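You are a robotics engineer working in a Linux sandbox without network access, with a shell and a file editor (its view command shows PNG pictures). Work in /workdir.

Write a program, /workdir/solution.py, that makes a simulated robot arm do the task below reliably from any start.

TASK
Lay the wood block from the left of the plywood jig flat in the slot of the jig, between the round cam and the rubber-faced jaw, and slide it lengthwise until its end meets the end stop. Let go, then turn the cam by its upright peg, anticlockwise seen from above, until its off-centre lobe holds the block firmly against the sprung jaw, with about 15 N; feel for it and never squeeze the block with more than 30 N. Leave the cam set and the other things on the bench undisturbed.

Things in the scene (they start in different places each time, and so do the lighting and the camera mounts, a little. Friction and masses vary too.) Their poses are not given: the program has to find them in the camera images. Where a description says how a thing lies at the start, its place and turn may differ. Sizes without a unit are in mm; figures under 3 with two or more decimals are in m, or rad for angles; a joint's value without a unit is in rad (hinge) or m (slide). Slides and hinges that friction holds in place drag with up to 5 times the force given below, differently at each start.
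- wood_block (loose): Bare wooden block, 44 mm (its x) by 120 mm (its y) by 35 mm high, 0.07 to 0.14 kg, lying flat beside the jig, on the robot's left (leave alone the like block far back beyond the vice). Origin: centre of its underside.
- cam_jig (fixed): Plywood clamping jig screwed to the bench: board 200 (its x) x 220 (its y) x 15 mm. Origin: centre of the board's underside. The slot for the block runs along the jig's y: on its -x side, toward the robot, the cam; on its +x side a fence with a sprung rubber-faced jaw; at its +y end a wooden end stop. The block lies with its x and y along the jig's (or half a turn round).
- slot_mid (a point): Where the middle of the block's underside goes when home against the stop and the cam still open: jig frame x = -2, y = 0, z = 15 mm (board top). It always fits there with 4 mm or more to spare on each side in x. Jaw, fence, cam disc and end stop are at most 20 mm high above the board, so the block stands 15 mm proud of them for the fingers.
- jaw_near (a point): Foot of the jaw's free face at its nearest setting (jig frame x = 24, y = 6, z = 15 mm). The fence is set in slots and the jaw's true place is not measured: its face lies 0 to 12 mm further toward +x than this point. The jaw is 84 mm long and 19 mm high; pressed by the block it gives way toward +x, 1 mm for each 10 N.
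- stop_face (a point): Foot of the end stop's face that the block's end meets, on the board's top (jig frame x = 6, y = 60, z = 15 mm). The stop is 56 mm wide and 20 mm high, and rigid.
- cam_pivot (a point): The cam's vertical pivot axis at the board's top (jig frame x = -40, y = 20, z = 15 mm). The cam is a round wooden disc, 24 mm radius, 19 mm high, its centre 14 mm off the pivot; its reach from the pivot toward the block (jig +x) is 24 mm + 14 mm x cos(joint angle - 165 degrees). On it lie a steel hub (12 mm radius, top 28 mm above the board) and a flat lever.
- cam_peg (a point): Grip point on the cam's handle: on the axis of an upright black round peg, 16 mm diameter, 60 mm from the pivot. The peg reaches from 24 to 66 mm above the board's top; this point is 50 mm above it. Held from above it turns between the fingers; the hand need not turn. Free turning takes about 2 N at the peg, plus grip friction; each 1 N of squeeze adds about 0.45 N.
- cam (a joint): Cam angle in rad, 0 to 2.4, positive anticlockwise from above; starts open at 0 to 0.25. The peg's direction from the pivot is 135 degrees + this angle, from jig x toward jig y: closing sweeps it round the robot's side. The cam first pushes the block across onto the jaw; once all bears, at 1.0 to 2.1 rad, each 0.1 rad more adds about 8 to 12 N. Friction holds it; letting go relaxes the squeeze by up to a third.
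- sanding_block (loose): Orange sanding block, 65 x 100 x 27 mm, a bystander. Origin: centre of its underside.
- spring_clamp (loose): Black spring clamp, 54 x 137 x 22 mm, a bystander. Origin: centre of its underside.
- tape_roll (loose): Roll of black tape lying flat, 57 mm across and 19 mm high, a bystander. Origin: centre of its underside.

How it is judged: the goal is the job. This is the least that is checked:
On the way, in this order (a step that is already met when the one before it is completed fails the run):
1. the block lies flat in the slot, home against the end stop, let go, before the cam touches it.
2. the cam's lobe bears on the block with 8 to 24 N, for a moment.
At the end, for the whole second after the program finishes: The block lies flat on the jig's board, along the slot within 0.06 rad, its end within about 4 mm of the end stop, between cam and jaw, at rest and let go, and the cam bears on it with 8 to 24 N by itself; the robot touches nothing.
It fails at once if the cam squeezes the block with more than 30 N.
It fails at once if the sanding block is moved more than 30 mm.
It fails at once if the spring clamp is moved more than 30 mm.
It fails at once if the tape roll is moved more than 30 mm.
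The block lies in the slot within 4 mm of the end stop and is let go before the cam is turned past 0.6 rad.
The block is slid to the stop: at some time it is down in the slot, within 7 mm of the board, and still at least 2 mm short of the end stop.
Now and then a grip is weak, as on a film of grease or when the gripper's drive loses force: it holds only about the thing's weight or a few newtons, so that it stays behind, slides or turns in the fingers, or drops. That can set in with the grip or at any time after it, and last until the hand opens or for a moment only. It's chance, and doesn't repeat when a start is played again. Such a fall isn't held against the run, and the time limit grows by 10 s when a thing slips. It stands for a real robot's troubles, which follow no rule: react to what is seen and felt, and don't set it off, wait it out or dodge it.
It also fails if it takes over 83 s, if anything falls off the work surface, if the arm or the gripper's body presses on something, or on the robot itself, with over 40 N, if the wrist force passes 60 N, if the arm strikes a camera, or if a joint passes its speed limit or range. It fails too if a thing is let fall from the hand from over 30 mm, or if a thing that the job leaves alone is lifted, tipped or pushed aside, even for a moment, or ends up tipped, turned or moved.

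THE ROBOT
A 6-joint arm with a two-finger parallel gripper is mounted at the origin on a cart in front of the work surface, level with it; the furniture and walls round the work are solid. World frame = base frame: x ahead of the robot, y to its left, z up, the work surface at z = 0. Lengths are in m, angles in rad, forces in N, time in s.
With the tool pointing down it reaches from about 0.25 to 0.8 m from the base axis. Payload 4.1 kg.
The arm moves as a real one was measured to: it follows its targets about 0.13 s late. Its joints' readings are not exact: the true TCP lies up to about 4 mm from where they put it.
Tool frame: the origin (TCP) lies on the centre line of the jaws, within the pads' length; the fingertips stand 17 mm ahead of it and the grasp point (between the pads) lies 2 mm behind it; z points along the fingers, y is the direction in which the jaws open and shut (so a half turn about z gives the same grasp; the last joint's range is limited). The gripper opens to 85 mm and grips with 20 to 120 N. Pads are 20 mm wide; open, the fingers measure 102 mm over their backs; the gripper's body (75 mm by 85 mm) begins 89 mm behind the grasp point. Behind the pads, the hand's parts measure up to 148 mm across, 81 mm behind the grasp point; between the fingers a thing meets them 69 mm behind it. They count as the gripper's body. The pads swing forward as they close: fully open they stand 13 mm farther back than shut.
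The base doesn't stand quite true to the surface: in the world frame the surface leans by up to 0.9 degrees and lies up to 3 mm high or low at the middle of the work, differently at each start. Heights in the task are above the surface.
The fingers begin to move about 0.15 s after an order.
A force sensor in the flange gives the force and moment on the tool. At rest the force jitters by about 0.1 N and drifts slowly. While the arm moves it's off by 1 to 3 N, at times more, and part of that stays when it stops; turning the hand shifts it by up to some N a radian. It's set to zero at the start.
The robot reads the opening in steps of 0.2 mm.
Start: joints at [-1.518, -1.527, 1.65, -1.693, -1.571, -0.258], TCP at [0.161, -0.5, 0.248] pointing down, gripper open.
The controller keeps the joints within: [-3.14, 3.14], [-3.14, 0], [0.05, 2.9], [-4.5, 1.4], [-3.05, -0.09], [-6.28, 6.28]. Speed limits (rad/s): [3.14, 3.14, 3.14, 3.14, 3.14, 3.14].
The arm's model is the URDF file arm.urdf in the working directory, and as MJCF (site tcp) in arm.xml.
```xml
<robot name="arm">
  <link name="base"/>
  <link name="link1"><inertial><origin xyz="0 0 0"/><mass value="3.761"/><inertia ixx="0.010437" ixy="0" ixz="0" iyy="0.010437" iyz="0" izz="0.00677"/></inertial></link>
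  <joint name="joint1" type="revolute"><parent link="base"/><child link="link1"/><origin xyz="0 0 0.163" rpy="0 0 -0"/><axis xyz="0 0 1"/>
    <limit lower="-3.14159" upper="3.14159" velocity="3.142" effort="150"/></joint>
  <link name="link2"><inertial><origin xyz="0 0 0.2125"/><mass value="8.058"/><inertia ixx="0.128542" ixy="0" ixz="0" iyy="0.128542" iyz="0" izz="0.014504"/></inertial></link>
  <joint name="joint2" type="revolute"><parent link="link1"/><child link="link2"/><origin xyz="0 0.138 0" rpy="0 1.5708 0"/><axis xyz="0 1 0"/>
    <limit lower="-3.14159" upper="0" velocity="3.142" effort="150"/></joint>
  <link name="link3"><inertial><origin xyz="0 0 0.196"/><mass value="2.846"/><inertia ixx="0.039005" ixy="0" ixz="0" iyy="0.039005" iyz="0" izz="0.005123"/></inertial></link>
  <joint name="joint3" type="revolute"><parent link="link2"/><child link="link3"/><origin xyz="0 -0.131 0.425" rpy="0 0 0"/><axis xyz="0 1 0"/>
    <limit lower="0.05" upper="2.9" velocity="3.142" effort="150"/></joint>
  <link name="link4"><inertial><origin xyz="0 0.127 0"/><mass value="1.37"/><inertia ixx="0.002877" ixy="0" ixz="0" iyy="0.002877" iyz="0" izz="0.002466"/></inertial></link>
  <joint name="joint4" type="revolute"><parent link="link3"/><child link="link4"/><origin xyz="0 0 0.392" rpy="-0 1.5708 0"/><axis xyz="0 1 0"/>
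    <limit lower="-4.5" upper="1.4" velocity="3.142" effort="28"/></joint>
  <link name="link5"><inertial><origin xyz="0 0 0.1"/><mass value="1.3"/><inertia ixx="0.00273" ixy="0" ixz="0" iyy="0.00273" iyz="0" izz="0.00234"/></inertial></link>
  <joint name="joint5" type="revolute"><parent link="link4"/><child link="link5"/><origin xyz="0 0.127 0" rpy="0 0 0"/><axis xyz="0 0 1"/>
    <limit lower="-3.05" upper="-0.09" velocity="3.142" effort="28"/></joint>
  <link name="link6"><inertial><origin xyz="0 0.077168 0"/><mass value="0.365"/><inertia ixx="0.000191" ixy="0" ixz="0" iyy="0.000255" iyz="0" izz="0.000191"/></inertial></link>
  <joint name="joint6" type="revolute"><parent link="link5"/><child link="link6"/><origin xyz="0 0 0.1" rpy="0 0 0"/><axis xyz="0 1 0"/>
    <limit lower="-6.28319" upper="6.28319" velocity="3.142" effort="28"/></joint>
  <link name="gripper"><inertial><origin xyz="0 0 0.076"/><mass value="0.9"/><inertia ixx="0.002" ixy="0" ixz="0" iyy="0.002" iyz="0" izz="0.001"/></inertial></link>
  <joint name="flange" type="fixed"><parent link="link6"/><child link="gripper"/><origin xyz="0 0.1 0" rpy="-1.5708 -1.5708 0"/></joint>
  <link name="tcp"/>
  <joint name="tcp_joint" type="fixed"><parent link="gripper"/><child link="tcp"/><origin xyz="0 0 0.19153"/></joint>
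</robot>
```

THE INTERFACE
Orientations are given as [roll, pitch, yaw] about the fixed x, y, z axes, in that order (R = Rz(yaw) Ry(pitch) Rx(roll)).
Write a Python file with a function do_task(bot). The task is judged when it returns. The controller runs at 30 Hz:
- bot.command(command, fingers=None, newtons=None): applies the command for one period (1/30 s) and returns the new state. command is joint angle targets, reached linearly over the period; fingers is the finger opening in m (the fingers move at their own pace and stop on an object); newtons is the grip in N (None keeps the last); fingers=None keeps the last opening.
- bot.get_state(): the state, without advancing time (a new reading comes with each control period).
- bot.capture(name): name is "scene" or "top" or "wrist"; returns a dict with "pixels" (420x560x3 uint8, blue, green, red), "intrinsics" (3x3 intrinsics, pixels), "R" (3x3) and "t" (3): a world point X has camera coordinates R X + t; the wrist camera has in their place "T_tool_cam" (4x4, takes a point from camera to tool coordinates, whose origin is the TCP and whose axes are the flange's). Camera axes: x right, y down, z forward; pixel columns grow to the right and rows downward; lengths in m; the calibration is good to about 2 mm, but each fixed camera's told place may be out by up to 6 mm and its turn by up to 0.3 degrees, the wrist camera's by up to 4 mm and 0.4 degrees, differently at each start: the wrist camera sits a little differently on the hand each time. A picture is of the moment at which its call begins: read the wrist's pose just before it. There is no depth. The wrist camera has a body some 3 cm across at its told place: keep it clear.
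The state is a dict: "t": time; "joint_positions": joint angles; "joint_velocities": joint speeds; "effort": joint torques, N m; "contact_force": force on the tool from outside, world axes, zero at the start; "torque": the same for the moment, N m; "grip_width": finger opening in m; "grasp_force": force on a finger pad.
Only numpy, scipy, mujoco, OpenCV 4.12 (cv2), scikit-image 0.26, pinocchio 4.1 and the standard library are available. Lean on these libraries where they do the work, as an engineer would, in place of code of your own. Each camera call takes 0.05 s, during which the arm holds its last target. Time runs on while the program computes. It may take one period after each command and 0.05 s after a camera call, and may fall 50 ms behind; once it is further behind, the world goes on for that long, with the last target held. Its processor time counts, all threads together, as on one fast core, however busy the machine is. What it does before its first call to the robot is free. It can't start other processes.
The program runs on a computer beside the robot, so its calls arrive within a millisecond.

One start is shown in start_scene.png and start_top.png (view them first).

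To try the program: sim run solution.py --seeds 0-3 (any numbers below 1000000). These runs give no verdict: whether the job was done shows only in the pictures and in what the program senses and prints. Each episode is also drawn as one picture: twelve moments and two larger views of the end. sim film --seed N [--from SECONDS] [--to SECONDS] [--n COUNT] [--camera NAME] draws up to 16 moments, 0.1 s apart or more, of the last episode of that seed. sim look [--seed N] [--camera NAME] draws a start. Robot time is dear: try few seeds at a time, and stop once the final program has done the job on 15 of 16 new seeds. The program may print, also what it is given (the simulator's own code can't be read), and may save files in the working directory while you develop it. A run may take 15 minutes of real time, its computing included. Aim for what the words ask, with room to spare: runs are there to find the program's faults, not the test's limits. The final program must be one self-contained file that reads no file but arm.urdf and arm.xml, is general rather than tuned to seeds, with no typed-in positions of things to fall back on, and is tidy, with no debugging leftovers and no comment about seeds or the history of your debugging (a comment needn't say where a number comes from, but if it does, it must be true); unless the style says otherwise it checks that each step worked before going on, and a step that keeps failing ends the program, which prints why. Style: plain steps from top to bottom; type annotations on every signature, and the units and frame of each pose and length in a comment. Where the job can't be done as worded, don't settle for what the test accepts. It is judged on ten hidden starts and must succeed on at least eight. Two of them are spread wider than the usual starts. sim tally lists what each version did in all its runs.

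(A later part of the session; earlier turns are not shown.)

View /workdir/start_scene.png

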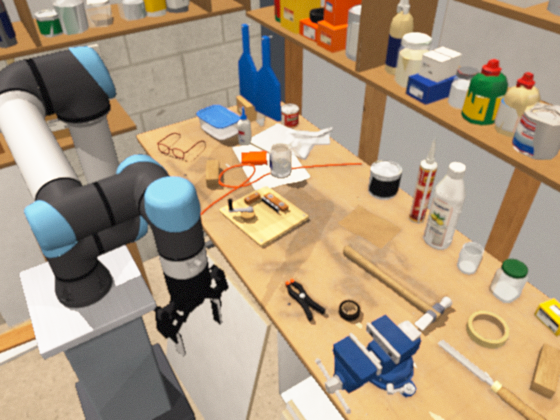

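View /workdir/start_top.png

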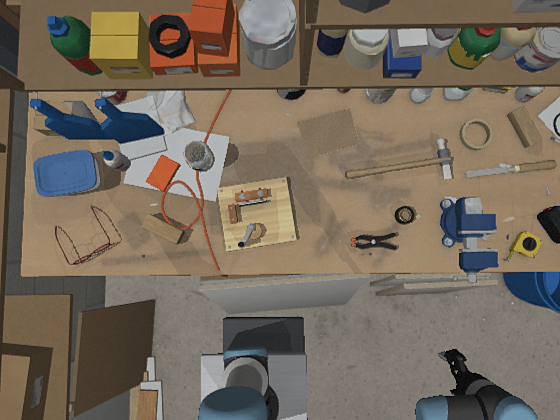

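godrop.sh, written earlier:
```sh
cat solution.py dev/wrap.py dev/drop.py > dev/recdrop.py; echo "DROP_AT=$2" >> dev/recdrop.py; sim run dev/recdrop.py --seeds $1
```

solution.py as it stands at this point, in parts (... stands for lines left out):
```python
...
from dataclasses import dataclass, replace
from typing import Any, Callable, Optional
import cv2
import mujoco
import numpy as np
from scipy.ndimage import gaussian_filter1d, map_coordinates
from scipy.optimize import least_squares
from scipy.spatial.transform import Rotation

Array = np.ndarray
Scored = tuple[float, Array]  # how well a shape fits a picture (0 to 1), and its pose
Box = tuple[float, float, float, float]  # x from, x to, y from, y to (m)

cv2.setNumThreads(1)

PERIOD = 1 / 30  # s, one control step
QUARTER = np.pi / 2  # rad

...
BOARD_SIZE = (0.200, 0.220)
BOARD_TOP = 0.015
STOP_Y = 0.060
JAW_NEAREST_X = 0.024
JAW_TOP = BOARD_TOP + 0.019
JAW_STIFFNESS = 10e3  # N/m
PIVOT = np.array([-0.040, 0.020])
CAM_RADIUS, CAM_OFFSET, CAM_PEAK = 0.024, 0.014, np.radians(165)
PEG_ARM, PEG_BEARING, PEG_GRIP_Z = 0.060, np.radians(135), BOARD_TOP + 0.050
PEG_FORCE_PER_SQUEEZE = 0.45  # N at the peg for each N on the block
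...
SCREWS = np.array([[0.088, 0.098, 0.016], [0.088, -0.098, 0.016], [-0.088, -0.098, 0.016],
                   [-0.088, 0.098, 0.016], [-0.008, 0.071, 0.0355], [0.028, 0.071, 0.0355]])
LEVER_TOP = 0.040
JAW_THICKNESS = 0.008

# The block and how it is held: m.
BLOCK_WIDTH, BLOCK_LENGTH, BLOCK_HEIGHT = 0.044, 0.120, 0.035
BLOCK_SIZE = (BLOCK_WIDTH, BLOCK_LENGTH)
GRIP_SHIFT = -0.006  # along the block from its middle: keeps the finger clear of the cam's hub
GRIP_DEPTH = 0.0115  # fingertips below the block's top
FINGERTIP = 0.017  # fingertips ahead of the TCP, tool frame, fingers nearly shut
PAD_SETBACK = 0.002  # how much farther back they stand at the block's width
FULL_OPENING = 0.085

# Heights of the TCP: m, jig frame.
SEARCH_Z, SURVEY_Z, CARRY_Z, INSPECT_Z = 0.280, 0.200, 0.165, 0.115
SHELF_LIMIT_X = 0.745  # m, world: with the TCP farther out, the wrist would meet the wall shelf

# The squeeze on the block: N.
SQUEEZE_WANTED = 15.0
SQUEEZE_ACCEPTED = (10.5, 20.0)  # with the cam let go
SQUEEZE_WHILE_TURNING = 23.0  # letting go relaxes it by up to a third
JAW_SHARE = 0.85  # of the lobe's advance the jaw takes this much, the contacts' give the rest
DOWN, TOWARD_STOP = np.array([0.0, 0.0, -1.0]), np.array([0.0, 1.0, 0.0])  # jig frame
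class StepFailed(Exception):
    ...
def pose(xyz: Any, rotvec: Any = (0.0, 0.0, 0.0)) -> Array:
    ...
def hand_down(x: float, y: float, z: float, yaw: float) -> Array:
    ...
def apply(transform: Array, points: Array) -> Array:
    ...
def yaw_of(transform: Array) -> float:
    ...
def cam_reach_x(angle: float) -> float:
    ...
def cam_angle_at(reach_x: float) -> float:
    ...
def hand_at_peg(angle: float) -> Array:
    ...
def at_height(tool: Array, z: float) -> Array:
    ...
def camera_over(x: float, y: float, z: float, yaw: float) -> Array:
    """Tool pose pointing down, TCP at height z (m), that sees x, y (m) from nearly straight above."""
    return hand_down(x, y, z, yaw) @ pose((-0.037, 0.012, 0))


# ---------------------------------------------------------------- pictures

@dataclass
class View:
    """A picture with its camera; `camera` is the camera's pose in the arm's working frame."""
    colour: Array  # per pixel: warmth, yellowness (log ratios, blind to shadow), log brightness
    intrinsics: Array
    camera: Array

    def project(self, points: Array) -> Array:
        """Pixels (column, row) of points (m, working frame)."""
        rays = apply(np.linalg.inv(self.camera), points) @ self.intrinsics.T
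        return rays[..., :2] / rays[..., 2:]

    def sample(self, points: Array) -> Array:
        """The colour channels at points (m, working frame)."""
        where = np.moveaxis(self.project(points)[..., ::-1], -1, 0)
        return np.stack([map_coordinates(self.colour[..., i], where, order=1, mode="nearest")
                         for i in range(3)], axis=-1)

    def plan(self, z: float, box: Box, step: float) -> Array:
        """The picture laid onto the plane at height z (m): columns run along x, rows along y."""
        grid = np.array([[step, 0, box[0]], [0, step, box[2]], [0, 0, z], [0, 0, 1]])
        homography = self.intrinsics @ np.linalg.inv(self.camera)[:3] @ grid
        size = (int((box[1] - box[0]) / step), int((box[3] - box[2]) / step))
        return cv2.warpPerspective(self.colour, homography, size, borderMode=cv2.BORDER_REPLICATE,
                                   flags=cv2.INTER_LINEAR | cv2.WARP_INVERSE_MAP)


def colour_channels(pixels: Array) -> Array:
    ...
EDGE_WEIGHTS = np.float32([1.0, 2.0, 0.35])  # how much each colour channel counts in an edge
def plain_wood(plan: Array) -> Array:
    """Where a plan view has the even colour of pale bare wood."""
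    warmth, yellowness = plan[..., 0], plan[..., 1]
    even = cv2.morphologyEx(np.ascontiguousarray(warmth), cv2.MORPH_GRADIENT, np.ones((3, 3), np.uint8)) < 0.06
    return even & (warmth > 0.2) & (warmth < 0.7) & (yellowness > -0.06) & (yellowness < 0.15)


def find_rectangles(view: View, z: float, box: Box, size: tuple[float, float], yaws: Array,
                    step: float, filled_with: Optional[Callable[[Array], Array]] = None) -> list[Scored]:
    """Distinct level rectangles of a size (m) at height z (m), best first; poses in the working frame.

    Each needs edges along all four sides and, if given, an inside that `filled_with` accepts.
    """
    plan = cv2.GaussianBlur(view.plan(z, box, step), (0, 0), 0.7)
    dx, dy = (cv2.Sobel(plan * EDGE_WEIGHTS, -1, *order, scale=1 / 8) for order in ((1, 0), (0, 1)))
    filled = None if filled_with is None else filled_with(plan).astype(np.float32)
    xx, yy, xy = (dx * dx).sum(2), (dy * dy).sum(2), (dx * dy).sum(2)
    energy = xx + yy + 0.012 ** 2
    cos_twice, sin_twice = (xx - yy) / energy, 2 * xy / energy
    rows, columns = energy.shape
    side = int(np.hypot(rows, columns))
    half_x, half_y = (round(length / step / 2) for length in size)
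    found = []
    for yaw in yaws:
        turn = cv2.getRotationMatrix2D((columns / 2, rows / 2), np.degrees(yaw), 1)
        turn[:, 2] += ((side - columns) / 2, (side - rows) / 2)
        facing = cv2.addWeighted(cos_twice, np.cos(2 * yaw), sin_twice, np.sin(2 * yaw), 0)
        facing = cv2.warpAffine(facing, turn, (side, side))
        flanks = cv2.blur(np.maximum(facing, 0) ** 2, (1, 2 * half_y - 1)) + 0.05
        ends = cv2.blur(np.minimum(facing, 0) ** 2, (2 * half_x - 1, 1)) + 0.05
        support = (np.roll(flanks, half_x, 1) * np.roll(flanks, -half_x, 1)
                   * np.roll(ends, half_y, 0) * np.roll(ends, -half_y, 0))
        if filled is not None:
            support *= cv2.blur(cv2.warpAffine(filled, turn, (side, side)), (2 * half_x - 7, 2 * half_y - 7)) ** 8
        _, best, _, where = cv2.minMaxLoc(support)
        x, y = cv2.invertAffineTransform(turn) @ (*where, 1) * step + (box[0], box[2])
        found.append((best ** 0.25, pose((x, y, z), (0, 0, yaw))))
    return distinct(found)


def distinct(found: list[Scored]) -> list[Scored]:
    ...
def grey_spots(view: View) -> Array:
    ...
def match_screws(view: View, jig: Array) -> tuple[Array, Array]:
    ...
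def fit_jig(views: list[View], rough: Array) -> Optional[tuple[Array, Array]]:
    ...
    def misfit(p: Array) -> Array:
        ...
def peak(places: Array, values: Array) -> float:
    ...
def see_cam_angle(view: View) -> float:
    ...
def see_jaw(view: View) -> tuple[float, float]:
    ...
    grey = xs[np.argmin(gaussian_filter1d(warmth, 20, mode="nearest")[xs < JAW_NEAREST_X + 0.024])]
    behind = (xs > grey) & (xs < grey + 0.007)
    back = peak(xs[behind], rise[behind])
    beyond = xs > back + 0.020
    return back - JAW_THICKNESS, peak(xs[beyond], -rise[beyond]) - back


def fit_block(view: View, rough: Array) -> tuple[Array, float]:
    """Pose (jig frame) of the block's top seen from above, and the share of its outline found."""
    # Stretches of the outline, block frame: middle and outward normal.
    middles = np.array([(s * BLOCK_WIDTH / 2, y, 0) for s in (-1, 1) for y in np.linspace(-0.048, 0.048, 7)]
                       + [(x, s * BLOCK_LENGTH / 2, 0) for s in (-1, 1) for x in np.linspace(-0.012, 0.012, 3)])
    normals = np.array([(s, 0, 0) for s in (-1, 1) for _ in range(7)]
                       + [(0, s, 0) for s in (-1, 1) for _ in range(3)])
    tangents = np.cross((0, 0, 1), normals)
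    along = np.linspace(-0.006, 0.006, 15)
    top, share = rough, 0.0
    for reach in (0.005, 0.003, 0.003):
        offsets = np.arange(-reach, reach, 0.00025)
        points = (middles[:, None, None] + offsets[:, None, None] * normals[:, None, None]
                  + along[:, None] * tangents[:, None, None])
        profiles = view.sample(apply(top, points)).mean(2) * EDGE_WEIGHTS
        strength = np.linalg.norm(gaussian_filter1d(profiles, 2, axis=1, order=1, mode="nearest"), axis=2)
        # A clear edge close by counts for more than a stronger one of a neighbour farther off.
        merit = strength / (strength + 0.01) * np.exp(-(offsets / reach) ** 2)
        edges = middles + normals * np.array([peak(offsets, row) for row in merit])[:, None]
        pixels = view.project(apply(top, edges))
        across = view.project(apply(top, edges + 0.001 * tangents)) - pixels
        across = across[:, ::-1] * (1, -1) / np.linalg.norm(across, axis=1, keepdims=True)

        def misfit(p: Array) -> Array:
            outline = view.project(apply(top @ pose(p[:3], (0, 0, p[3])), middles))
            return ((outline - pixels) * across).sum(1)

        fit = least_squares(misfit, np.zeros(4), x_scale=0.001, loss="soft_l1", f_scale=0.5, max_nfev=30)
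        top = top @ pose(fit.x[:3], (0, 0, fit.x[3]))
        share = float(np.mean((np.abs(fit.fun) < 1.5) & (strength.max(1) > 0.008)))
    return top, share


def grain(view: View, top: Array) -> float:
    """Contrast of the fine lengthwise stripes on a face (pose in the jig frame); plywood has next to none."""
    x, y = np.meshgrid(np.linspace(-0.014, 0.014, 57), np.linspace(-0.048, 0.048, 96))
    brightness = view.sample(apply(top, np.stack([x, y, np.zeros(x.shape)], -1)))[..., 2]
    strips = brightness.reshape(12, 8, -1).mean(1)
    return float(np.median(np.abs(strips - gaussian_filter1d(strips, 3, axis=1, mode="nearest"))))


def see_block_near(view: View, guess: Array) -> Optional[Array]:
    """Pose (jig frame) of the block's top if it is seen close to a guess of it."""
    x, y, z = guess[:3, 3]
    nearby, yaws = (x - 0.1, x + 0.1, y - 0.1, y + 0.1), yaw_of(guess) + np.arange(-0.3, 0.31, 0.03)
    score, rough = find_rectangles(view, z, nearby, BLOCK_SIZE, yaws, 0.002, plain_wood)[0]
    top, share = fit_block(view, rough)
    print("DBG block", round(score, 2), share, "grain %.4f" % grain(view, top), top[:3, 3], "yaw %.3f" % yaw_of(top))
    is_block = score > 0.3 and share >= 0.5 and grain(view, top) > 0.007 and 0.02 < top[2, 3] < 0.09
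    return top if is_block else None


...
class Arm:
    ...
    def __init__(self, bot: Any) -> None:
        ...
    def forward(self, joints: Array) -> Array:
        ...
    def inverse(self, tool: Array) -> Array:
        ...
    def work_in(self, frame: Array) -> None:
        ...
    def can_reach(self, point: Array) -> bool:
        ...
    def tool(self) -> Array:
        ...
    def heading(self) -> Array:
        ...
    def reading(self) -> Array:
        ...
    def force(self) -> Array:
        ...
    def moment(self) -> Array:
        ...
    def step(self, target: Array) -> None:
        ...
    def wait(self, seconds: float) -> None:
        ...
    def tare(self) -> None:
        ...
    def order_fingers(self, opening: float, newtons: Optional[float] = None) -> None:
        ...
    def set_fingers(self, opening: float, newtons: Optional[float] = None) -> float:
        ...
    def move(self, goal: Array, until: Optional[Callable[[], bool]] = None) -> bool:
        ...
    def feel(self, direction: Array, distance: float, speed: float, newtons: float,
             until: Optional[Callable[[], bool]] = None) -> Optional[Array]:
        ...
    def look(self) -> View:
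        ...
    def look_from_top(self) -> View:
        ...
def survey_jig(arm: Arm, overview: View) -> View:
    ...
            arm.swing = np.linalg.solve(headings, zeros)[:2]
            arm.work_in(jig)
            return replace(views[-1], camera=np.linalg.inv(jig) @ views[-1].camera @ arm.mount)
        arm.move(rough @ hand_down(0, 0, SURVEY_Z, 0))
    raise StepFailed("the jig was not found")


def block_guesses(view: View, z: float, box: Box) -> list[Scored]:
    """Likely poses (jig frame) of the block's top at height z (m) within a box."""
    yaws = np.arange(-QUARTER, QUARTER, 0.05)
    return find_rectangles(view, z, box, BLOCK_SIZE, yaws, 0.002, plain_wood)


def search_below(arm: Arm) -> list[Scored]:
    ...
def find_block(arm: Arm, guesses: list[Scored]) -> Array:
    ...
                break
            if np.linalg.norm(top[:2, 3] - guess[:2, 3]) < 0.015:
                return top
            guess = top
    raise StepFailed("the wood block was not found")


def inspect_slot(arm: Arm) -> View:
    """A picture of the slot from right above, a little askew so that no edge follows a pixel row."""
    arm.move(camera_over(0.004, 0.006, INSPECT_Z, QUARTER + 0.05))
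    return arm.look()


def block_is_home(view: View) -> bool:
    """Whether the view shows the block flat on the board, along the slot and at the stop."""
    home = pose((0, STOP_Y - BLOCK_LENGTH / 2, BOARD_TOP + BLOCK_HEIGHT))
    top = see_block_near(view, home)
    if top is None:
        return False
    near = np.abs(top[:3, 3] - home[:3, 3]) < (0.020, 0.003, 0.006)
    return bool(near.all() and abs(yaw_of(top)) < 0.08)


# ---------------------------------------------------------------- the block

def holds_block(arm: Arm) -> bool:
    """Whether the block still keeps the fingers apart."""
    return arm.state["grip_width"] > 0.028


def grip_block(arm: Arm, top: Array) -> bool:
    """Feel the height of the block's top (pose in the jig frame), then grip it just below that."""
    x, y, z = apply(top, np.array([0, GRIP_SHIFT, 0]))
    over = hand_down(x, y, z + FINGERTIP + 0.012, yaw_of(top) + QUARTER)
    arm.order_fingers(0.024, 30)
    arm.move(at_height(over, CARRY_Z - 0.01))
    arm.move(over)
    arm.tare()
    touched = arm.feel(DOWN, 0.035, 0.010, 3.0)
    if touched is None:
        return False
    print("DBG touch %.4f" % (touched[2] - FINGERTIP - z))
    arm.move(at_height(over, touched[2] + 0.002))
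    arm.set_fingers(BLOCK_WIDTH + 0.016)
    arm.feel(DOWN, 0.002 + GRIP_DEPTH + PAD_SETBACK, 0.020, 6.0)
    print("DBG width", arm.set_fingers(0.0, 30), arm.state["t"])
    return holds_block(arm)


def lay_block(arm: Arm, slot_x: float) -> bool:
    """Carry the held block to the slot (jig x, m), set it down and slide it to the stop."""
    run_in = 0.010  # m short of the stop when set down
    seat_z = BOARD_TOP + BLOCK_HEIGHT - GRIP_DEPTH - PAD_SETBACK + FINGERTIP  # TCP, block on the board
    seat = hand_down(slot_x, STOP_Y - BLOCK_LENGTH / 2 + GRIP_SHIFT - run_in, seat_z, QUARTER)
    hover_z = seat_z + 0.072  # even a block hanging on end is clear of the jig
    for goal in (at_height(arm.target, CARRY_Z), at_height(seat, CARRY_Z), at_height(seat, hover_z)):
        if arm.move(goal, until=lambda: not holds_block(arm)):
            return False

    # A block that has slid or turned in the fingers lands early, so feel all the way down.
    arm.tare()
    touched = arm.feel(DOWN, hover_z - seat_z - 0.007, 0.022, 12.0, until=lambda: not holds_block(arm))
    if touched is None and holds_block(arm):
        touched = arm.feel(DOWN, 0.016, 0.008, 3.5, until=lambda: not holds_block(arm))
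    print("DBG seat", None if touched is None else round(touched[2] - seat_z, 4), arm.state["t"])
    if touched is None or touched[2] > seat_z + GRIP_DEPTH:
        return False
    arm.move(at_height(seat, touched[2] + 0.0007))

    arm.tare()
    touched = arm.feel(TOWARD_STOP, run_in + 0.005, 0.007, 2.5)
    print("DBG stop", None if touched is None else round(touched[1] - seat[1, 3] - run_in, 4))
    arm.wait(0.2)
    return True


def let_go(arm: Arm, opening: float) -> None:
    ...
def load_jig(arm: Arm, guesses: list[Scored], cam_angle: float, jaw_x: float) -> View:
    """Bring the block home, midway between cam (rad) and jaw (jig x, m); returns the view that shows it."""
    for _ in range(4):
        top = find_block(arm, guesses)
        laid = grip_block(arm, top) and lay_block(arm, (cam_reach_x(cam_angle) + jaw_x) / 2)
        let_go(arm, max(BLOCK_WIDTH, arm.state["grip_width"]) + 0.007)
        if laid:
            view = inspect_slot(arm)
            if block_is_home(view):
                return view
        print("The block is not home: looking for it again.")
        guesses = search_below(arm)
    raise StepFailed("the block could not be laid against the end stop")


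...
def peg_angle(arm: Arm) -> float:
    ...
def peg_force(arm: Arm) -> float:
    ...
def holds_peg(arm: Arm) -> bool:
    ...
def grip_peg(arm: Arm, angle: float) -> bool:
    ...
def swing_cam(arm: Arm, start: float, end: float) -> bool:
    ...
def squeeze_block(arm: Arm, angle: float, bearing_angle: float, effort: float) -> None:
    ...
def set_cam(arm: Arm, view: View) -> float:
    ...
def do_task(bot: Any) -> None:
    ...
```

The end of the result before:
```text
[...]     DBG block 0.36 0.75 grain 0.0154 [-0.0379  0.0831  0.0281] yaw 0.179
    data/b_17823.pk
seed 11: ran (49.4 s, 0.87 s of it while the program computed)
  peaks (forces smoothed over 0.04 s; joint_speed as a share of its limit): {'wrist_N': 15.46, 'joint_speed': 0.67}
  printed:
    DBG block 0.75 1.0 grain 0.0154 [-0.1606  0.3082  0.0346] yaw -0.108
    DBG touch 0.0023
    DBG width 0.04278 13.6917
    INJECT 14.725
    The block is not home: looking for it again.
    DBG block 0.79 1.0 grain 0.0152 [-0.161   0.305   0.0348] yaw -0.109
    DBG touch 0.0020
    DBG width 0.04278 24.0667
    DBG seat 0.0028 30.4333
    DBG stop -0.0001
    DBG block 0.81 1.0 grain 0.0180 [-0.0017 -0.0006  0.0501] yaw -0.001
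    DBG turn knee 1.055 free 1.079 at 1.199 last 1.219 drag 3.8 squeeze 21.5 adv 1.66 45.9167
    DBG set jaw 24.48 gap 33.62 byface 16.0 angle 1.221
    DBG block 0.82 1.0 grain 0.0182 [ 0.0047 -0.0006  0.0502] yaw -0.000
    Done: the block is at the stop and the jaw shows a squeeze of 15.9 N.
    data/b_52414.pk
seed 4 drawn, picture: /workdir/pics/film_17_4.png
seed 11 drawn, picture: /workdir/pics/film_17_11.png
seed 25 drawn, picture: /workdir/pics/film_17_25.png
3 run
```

```bash
cd /workdir; python3 -c "
exec(open('dev/ld.py').read())
a=load(17356);b=load(17823);print(len(a['shots']),len(b['shots']))
c=[a['shots'][i]['pixels'] for i in (5,7,10,11)]+[b['shots'][i]['pixels'] for i in (5,6,7,8)]
cv2.imwrite('m.png',np.vstack([np.hstack(c[:4]),np.hstack(c[4:])]));trace(b,22.6,24,1)
"; cp data/b_17356.pk data/drop_25.pk; cp data/b_17823.pk data/drop_4.pk
```

View /workdir/m.png

```text
18 9
22.62 [-35.91  75.96 155.06] [-36.85  77.2  149.1 ] [6.96 5.68 0.71] 29.0 0.0
22.65 [-36.21  76.53 153.91] [-36.85  77.2  144.68] [6.84 5.49 1.03] 24.7 0.0
22.68 [-36.35  76.86 151.96] [-36.85  77.2  139.2 ] [7.38 4.99 1.38] 24.0 0.0
22.72 [-36.4   77.04 149.04] [-36.85  77.2  132.82] [6.82 4.94 2.18] 24.0 0.0
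22.75 [-36.43  77.14 145.1 ] [-36.85  77.2  125.71] [6.18 5.54 2.13] 24.0 0.0
22.78 [-36.43  77.19 140.17] [-36.85  77.2  118.07] [6.26 5.37 1.91] 24.0 0.0
22.82 [-36.44  77.22 134.27] [-36.85  77.2  110.09] [6.4  5.33 1.53] 24.0 0.0
22.85 [-36.44  77.24 127.74] [-36.85  77.2  102.01] [6.32 4.85 1.06] 24.0 0.0
22.88 [-36.45  77.23 120.64] [-36.85  77.2   94.04] [7.53 4.77 1.52] 24.0 0.0
22.92 [-36.47  77.23 113.13] [-36.85  77.2   86.39] [7.22 5.09 0.41] 24.0 0.0
22.95 [-36.5   77.21 105.42] [-36.85  77.2   79.28] [ 7.54  5.48 -0.14] 24.0 0.0
22.98 [-36.55  77.19  97.73] [-36.85  77.2   72.9 ] [ 4.69  5.14 10.99] 24.0 6.6
```

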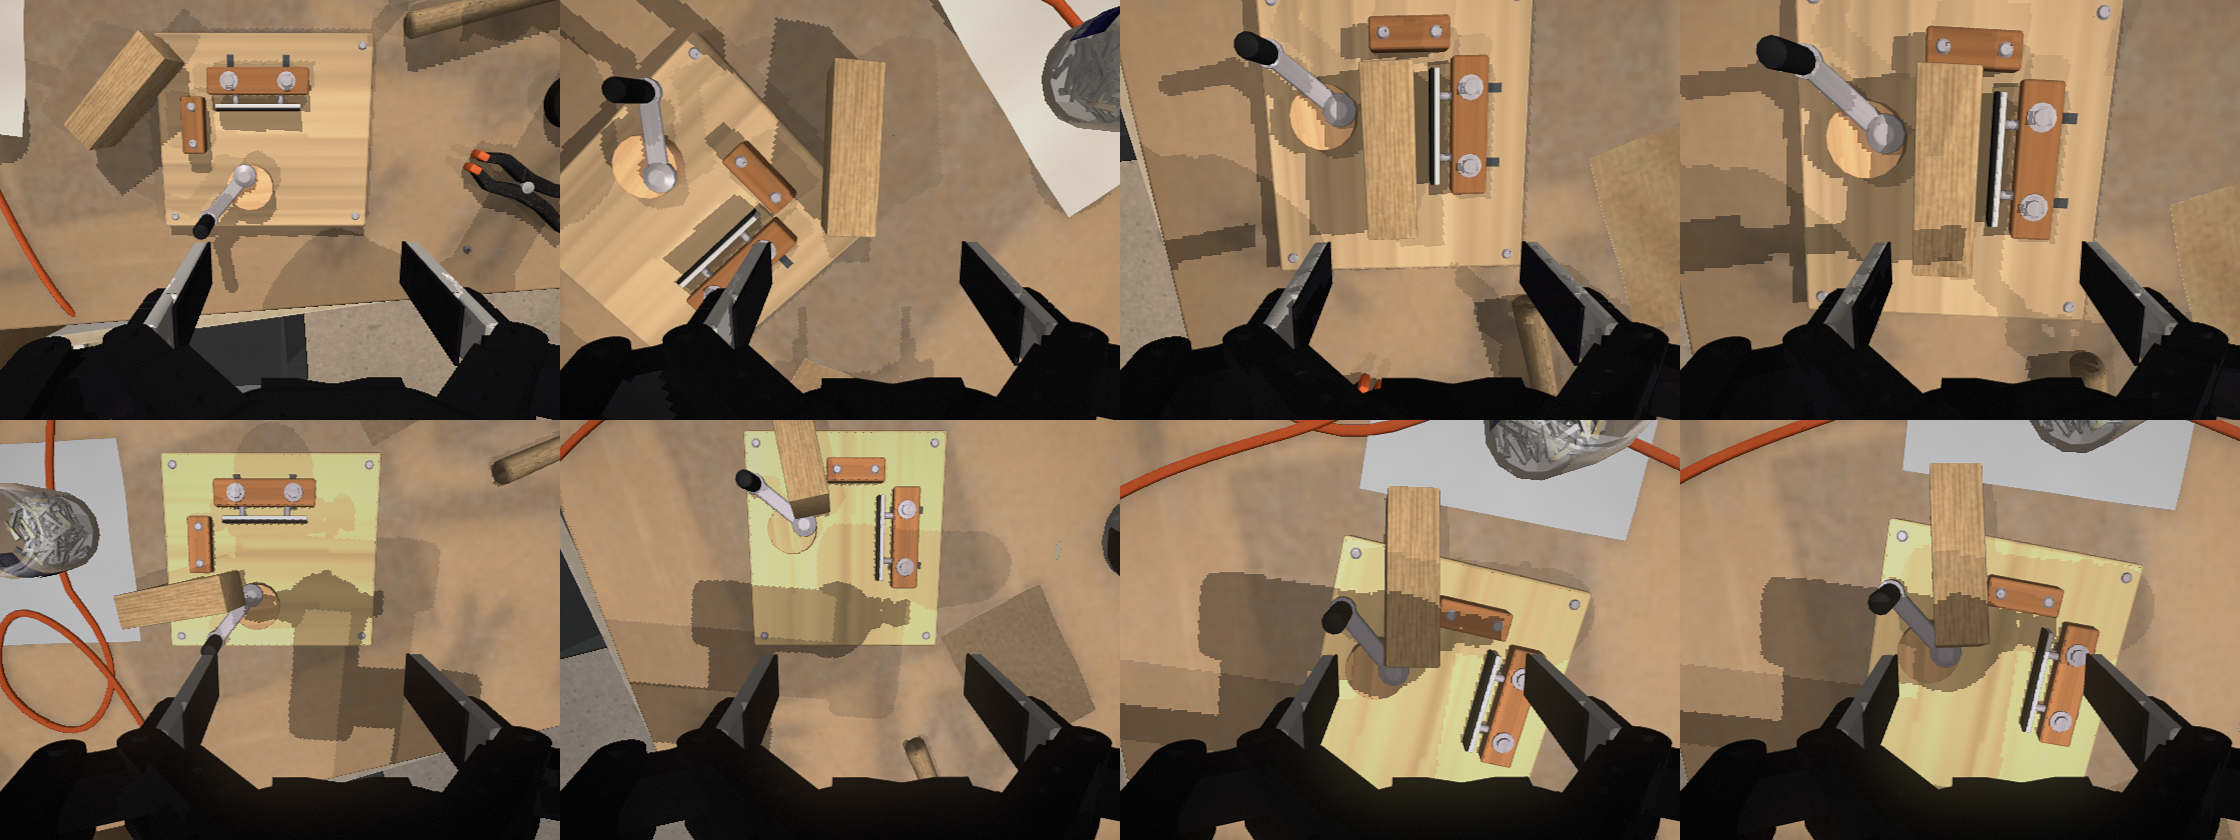

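```bash
cd /workdir; cat dev/edh.py > dev/ed5.py; cat >> dev/ed5.py <<'E'
rep("BLOCK_SIZE = (BLOCK_WIDTH, BLOCK_LENGTH)\n","BROAD_FACE, NARROW_FACE = (BLOCK_WIDTH, BLOCK_LENGTH), (BLOCK_HEIGHT, BLOCK_LENGTH)\n")
rep("FULL_OPENING = 0.085\n","TCP_ABOVE_TOP = FINGERTIP - PAD_SETBACK - GRIP_DEPTH  # with the block held\nFULL_OPENING = 0.085\n")
rep("Box = tuple","Size = tuple[float, float]  # of a rectangle along its x and y (m)\nBox = tuple")
rep("size: tuple[float, float], yaws","size: Size, yaws")
between("def fit_block(","    normals = np",'''def fit_face(view: View, rough: Array, size: Size) -> tuple[Array, float]:
    """Pose (jig frame) of a level face of the block seen from above, and the share of its outline found."""
    # Stretches of the outline: middle (m) and outward normal, in the face's frame.
    middles = np.array([(s * size[0] / 2, y, 0) for s in (-1, 1) for y in np.linspace(-0.048, 0.048, 7)]
                       + [(x, s * size[1] / 2, 0) for s in (-1, 1) for x in np.linspace(-0.010, 0.010, 3)])
''')
rep("np.linspace(-0.014, 0.014, 57)","np.linspace(-0.013, 0.013, 53)")
between("def see_block_near","# ------",'''@dataclass
class Sighting:
    """The block as seen from above."""
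    top: Array  # pose of its upper face, jig frame, y along its length
    outline: float  # share of that face's outline that fits a level block (0 to 1)


def see_block_near(view: View, guess: Array, faces: tuple[Size, ...]) -> Optional[Sighting]:
    """The block, if it is seen with one of these faces up close to a guessed top (jig frame)."""
    x, y, z = guess[:3, 3]
    nearby, yaws = (x - 0.1, x + 0.1, y - 0.1, y + 0.1), yaw_of(guess) + np.arange(-0.3, 0.31, 0.03)
    sightings = []
    for face in faces:
        score, rough = find_rectangles(view, z, nearby, face, yaws, 0.002, plain_wood)[0]
        top, outline = fit_face(view, rough, face)
        print("DBG block", face[0], round(score, 2), outline, "grain %.4f" % grain(view, top), top[:3, 3], "yaw %.3f" % yaw_of(top))
        if score > 0.3 and outline >= 0.5 and grain(view, top) > 0.007 and 0.02 < top[2, 3] < 0.10:
            sightings.append(Sighting(top, outline))
    return max(sightings, key=lambda sighting: sighting.outline, default=None)


''')
between("def block_guesses","def inspect_slot",'''def block_guesses(view: View, z: float, box: Box, face: Size) -> list[Scored]:
    """Likely poses (jig frame) of a face of the block at height z (m) within a box."""
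    return find_rectangles(view, z, box, face, np.arange(-QUARTER, QUARTER, 0.05), 0.002, plain_wood)


def search_below(arm: Arm) -> list[Scored]:
    """Likely poses (jig frame) of the top of a block that was left somewhere under the hand."""
    x, y = arm.target[:2, 3]
    around = (x - 0.2, x + 0.2, y - 0.2, y + 0.2)
    guesses = []
    for yaw in (0.0, QUARTER):
        arm.move(camera_over(x, y, SEARCH_Z, yaw))
        view = arm.look()
        for face, height in ((BROAD_FACE, BLOCK_HEIGHT), (NARROW_FACE, BLOCK_WIDTH)):
            for base in (0.0, BOARD_TOP):
                guesses += block_guesses(view, base + height, around, face)
    return distinct(guesses)


def find_block(arm: Arm, guesses: list[Scored]) -> Sighting:
    """Look at the guessed tops (jig frame) in turn, from right above, until the block is seen."""
    reachable = [guess for _, guess in guesses if arm.can_reach(guess[:3, 3])]
    for guess in reachable[:4]:
        for _ in range(3):
            # Of the block's two ends, face the one that keeps every turn of the hand under half a turn.
            if not -1.25 * QUARTER < yaw_of(guess) < 0.75 * QUARTER:
                guess = guess @ pose((0, 0, 0), (0, 0, np.pi))
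            arm.move(camera_over(*guess[:2, 3], CARRY_Z, yaw_of(guess) + QUARTER))
            block = see_block_near(arm.look(), guess, (BROAD_FACE, NARROW_FACE))
            if block is None:
                break
            if np.linalg.norm(block.top[:2, 3] - guess[:2, 3]) < 0.015:
                return block
            guess = block.top
    raise StepFailed("the wood block was not found")


''')
between("    top = see_block_near(view, home)","# ------",'''    block = see_block_near(view, home, (BROAD_FACE,))
    if block is None:
        return False
    near = np.abs(block.top[:3, 3] - home[:3, 3]) < (0.020, 0.003, 0.005)
    return bool(near.all() and abs(yaw_of(block.top)) < 0.06)


''')
between("def grip_block","    print(\"DBG touch",'''def grip_block(arm: Arm, block: Sighting) -> bool:
    """Feel the height of the block's top, then grip it just below that."""
    x, y, z = apply(block.top, np.array([0, GRIP_SHIFT, 0]))
    # Only a clean level outline tells the height; otherwise feel down from above all that's on the jig.
    clear_z = z + 0.012 if block.outline >= 0.95 else 0.100
    over = hand_down(x, y, clear_z + FINGERTIP, yaw_of(block.top) + QUARTER)
    arm.order_fingers(0.020, 30)
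    arm.move(at_height(over, CARRY_Z - 0.01))
    arm.move(over)
    arm.tare()
    touched = arm.feel(DOWN, clear_z - 0.020, 0.014, 3.0)
    if touched is None:
        return False
''')
between("def lay_block","    print(\"DBG seat",'''def set_down(arm: Arm, seat: Array) -> Optional[float]:
    """Carry the held block over a tool pose (jig frame) and lower it until it lands.

    Returns the TCP's height there (m), or None if the block was lost on the way.
    """
    def lost() -> bool:
        return not holds_block(arm)

    hover = 0.072  # m: even a block hanging on end is still clear of the jig
    for goal in (at_height(arm.target, CARRY_Z), at_height(seat, CARRY_Z), at_height(seat, seat[2, 3] + hover)):
        if arm.move(goal, until=lost):
            return None

    # A block that has slid or turned in the fingers lands early, so feel all the way down.
    arm.tare()
    touched = arm.feel(DOWN, hover - 0.008, 0.022, 12.0, until=lost)
    if touched is None:
        touched = arm.feel(DOWN, 0.017, 0.008, 3.5, until=lost)
    return None if touched is None else float(touched[2])


def lies_on_side(arm: Arm) -> bool:
    """Whether the fingers span the held block's height instead of its width."""
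    return arm.state["grip_width"] < (BLOCK_WIDTH + BLOCK_HEIGHT) / 2 - 0.002


def roll_flat(arm: Arm) -> None:
    """Tip a block held on its side past its balance, onto the free end of the board."""
    edge = pose((-0.030, -0.058, BOARD_TOP), (np.radians(55), 0, 0))  # the edge it rolls over, jig frame
    if set_down(arm, edge @ hand_down(0, BLOCK_HEIGHT / 2, BLOCK_WIDTH + TCP_ABOVE_TOP, 0)) is not None:
        arm.set_fingers(BLOCK_HEIGHT + 0.008)
        arm.move(arm.target @ pose((0, 0, -0.04)))
    arm.move(at_height(arm.target, max(CARRY_Z, arm.target[2, 3])))


def lay_block(arm: Arm, slot_x: float) -> bool:
    """Lay the held block in the slot (jig x, m) and slide it to the stop."""
    run_in = 0.010  # m short of the stop when set down
    seat_z = BOARD_TOP + BLOCK_HEIGHT + TCP_ABOVE_TOP
    seat = hand_down(slot_x, STOP_Y - BLOCK_LENGTH / 2 + GRIP_SHIFT - run_in, seat_z, QUARTER)
    landed_z = set_down(arm, seat)
''')
rep('None if touched is None else round(touched[2] - seat_z, 4)','None if landed_z is None else round(landed_z - seat_z, 4)')
rep("if touched is None or touched[2] > seat_z + GRIP_DEPTH:","if landed_z is None or landed_z > seat_z + GRIP_DEPTH:")
rep("at_height(seat, touched[2] + 0.0007)","at_height(seat, landed_z + 0.0007)")
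between("        top = find_block(arm, guesses)","        let_go(arm, max(",'''        laid = False
        if grip_block(arm, find_block(arm, guesses)):
            if lies_on_side(arm):
                roll_flat(arm)
            else:
                laid = lay_block(arm, (cam_reach_x(cam_angle) + jaw_x) / 2)
''')
rep("0.70))","0.70), BROAD_FACE)")
open('solution.py','w').write(s)
E
python3 dev/ed5.py; python3 -c "
exec(open('dev/ld.py').read())
np.set_printoptions(precision=4)
for f,S,I in(('drop_25',(5,6),(7,10)),('drop_4',(5,6),(7,8))):
  o=pickle.load(open(f'data/{f}.pk','rb'));g=[]
  for i in S:
    v=view(o,i);x,y=v.camera[:2,3];t=time.time()
    for face,h in((BROAD_FACE,.035),(NARROW_FACE,.044)):
      for b in(0,.015):g+=block_guesses(v,h+b,(x-.2,x+.2,y-.2,y+.2),face)
  g=distinct(g);print([(round(s,2),p[:3,3],round(yaw_of(p),2)) for s,p in g[:3]],time.time()-t)
  see_block_near(view(o,I[0]),g[0][1],(BROAD_FACE,NARROW_FACE))
"; sh dev/godrop.sh 25,4 "{17356:42,17823:48}"
```

```text
[(0.56, array([0.0425, 0.1345, 0.059 ]), 0.83), (0.41, array([-0.0339, -0.0243,  0.044 ]), -1.42), (0.4, array([-0.0124,  0.1613,  0.05  ]), -0.02)] 0.4234447479248047
DBG block 0.044 0.46 0.65 grain 0.0174 [0.0412 0.1346 0.0539] yaw 0.813
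DBG block 0.035 0.77 1.0 grain 0.0157 [0.0442 0.1376 0.0539] yaw 0.786
[(0.77, array([-0.0429,  0.0871,  0.059 ]), 0.18), (0.56, array([0.0279, 0.1178, 0.044 ]), -1.57), (0.48, array([ 0.0102, -0.0407,  0.05  ]), -0.02)] 0.42557477951049805
DBG block 0.044 0.47 0.45 grain 0.0142 [-0.0409  0.0929  0.0606] yaw 0.294
DBG block 0.035 0.77 1.0 grain 0.0158 [-0.0412  0.0932  0.064 ] yaw 0.240
seed 25: ran (70.54 s, 1.69 s of it while the program computed)
  peaks (forces smoothed over 0.04 s; joint_speed as a share of its limit): {'wrist_N': 18.31, 'joint_speed': 0.65}
  printed:
    DBG block 0.044 0.81 1.0 grain 0.0158 [-0.0712  0.2902  0.0355] yaw 0.021
    DBG block 0.035 0.59 0.65 grain 0.0139 [-0.0713  0.2903  0.0358] yaw -0.079
    DBG touch 0.0002
    DBG width 0.042966 13.1417
    INJECT 14.4083
    DBG seat None 15.0417
    The block is not home: looking for it again.
    DBG block 0.044 0.37 0.45 grain 0.0158 [0.0439 0.1332 0.0526] yaw 0.739
    DBG block 0.035 0.75 1.0 grain 0.0164 [0.046  0.1351 0.0541] yaw 0.692
    DBG touch 0.0057
    DBG width 0.033108 25.025
    The block is not home: looking for it again.
    DBG block 0.044 0.55 0.85 grain 0.0072 [-0.0233 -0.0767  0.0493] yaw -1.468
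    DBG block 0.035 0.42 0.5 grain 0.0056 [-0.024  -0.071   0.0475] yaw -1.465
    DBG touch 0.0011
    DBG width 0.04278 45.3083
    DBG seat 0.0009 51.775
    DBG stop 0.0
    DBG block 0.044 0.77 0.95 grain 0.0084 [-0.0027 -0.0008  0.0502] yaw 0.002
    DBG turn knee 0.936 free 0.938 at 1.063 last 1.105 drag 3.9 squeeze 20.4 adv 1.67 66.9583
    DBG set jaw 22.90 gap 33.64 byface 15.4 angle 1.087
    DBG block 0.044 0.77 0.95 grain 0.0080 [ 0.003  -0.0005  0.0502] yaw -0.001
    Done: the block is at the stop and the jaw shows a squeeze of 15.1 N.
    data/b_17356.pk
seed 4: ran (63.73 s, 3.07 s of it while the program computed)
  peaks (forces smoothed over 0.04 s; joint_speed as a share of its limit): {'wrist_N': 28.98, 'joint_speed': 0.67}
  printed:
    DBG block 0.044 0.76 1.0 grain 0.0142 [-0.2585  0.3015  0.0352] yaw 0.399
    DBG block 0.035 0.55 0.7 grain 0.0140 [-0.2597  0.3011  0.0366] yaw 0.314
    DBG touch 0.0043
    DBG width 0.04278 13.5917
    INJECT 15.0583
    DBG seat None 15.6917
    The block is not home: looking for it again.
    DBG block 0.044 0.47 0.55 grain 0.0148 [-0.0443  0.0919  0.061 ] yaw 0.313
    DBG block 0.035 0.76 0.95 grain 0.0155 [-0.043   0.0925  0.0627] yaw 0.235
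    DBG touch 0.0142
    DBG width 0.032736 25.0583
    The block is not home: looking for it again.
    DBG block 0.044 0.37 0.45 grain 0.0162 [-0.0364 -0.0436  0.0605] yaw -1.285
    DBG block 0.035 0.69 1.0 grain 0.0161 [-0.0372 -0.0422  0.0591] yaw -1.181
    DBG touch 0.0052
    DBG width 0.032736 41.375
    The block is not home: looking for it again.
    DBG block 0.044 0.8 1.0 grain 0.0074 [-0.0245 -0.0802  0.0504] yaw -1.559
    DBG block 0.035 0.57 0.65 grain 0.0060 [-0.0246 -0.0744  0.0475] yaw -1.563
    DBG touch 0.0038
    DBG width 0.04278 57.75
    DBG seat None 58.0833
    The block is not home: looking for it again.
    Stopped: the block could not be laid against the end stop.
    data/b_17823.pk
seed 4 drawn, picture: /workdir/pics/film_19_4.png
seed 25 drawn, picture: /workdir/pics/film_19_25.png
2 run
```

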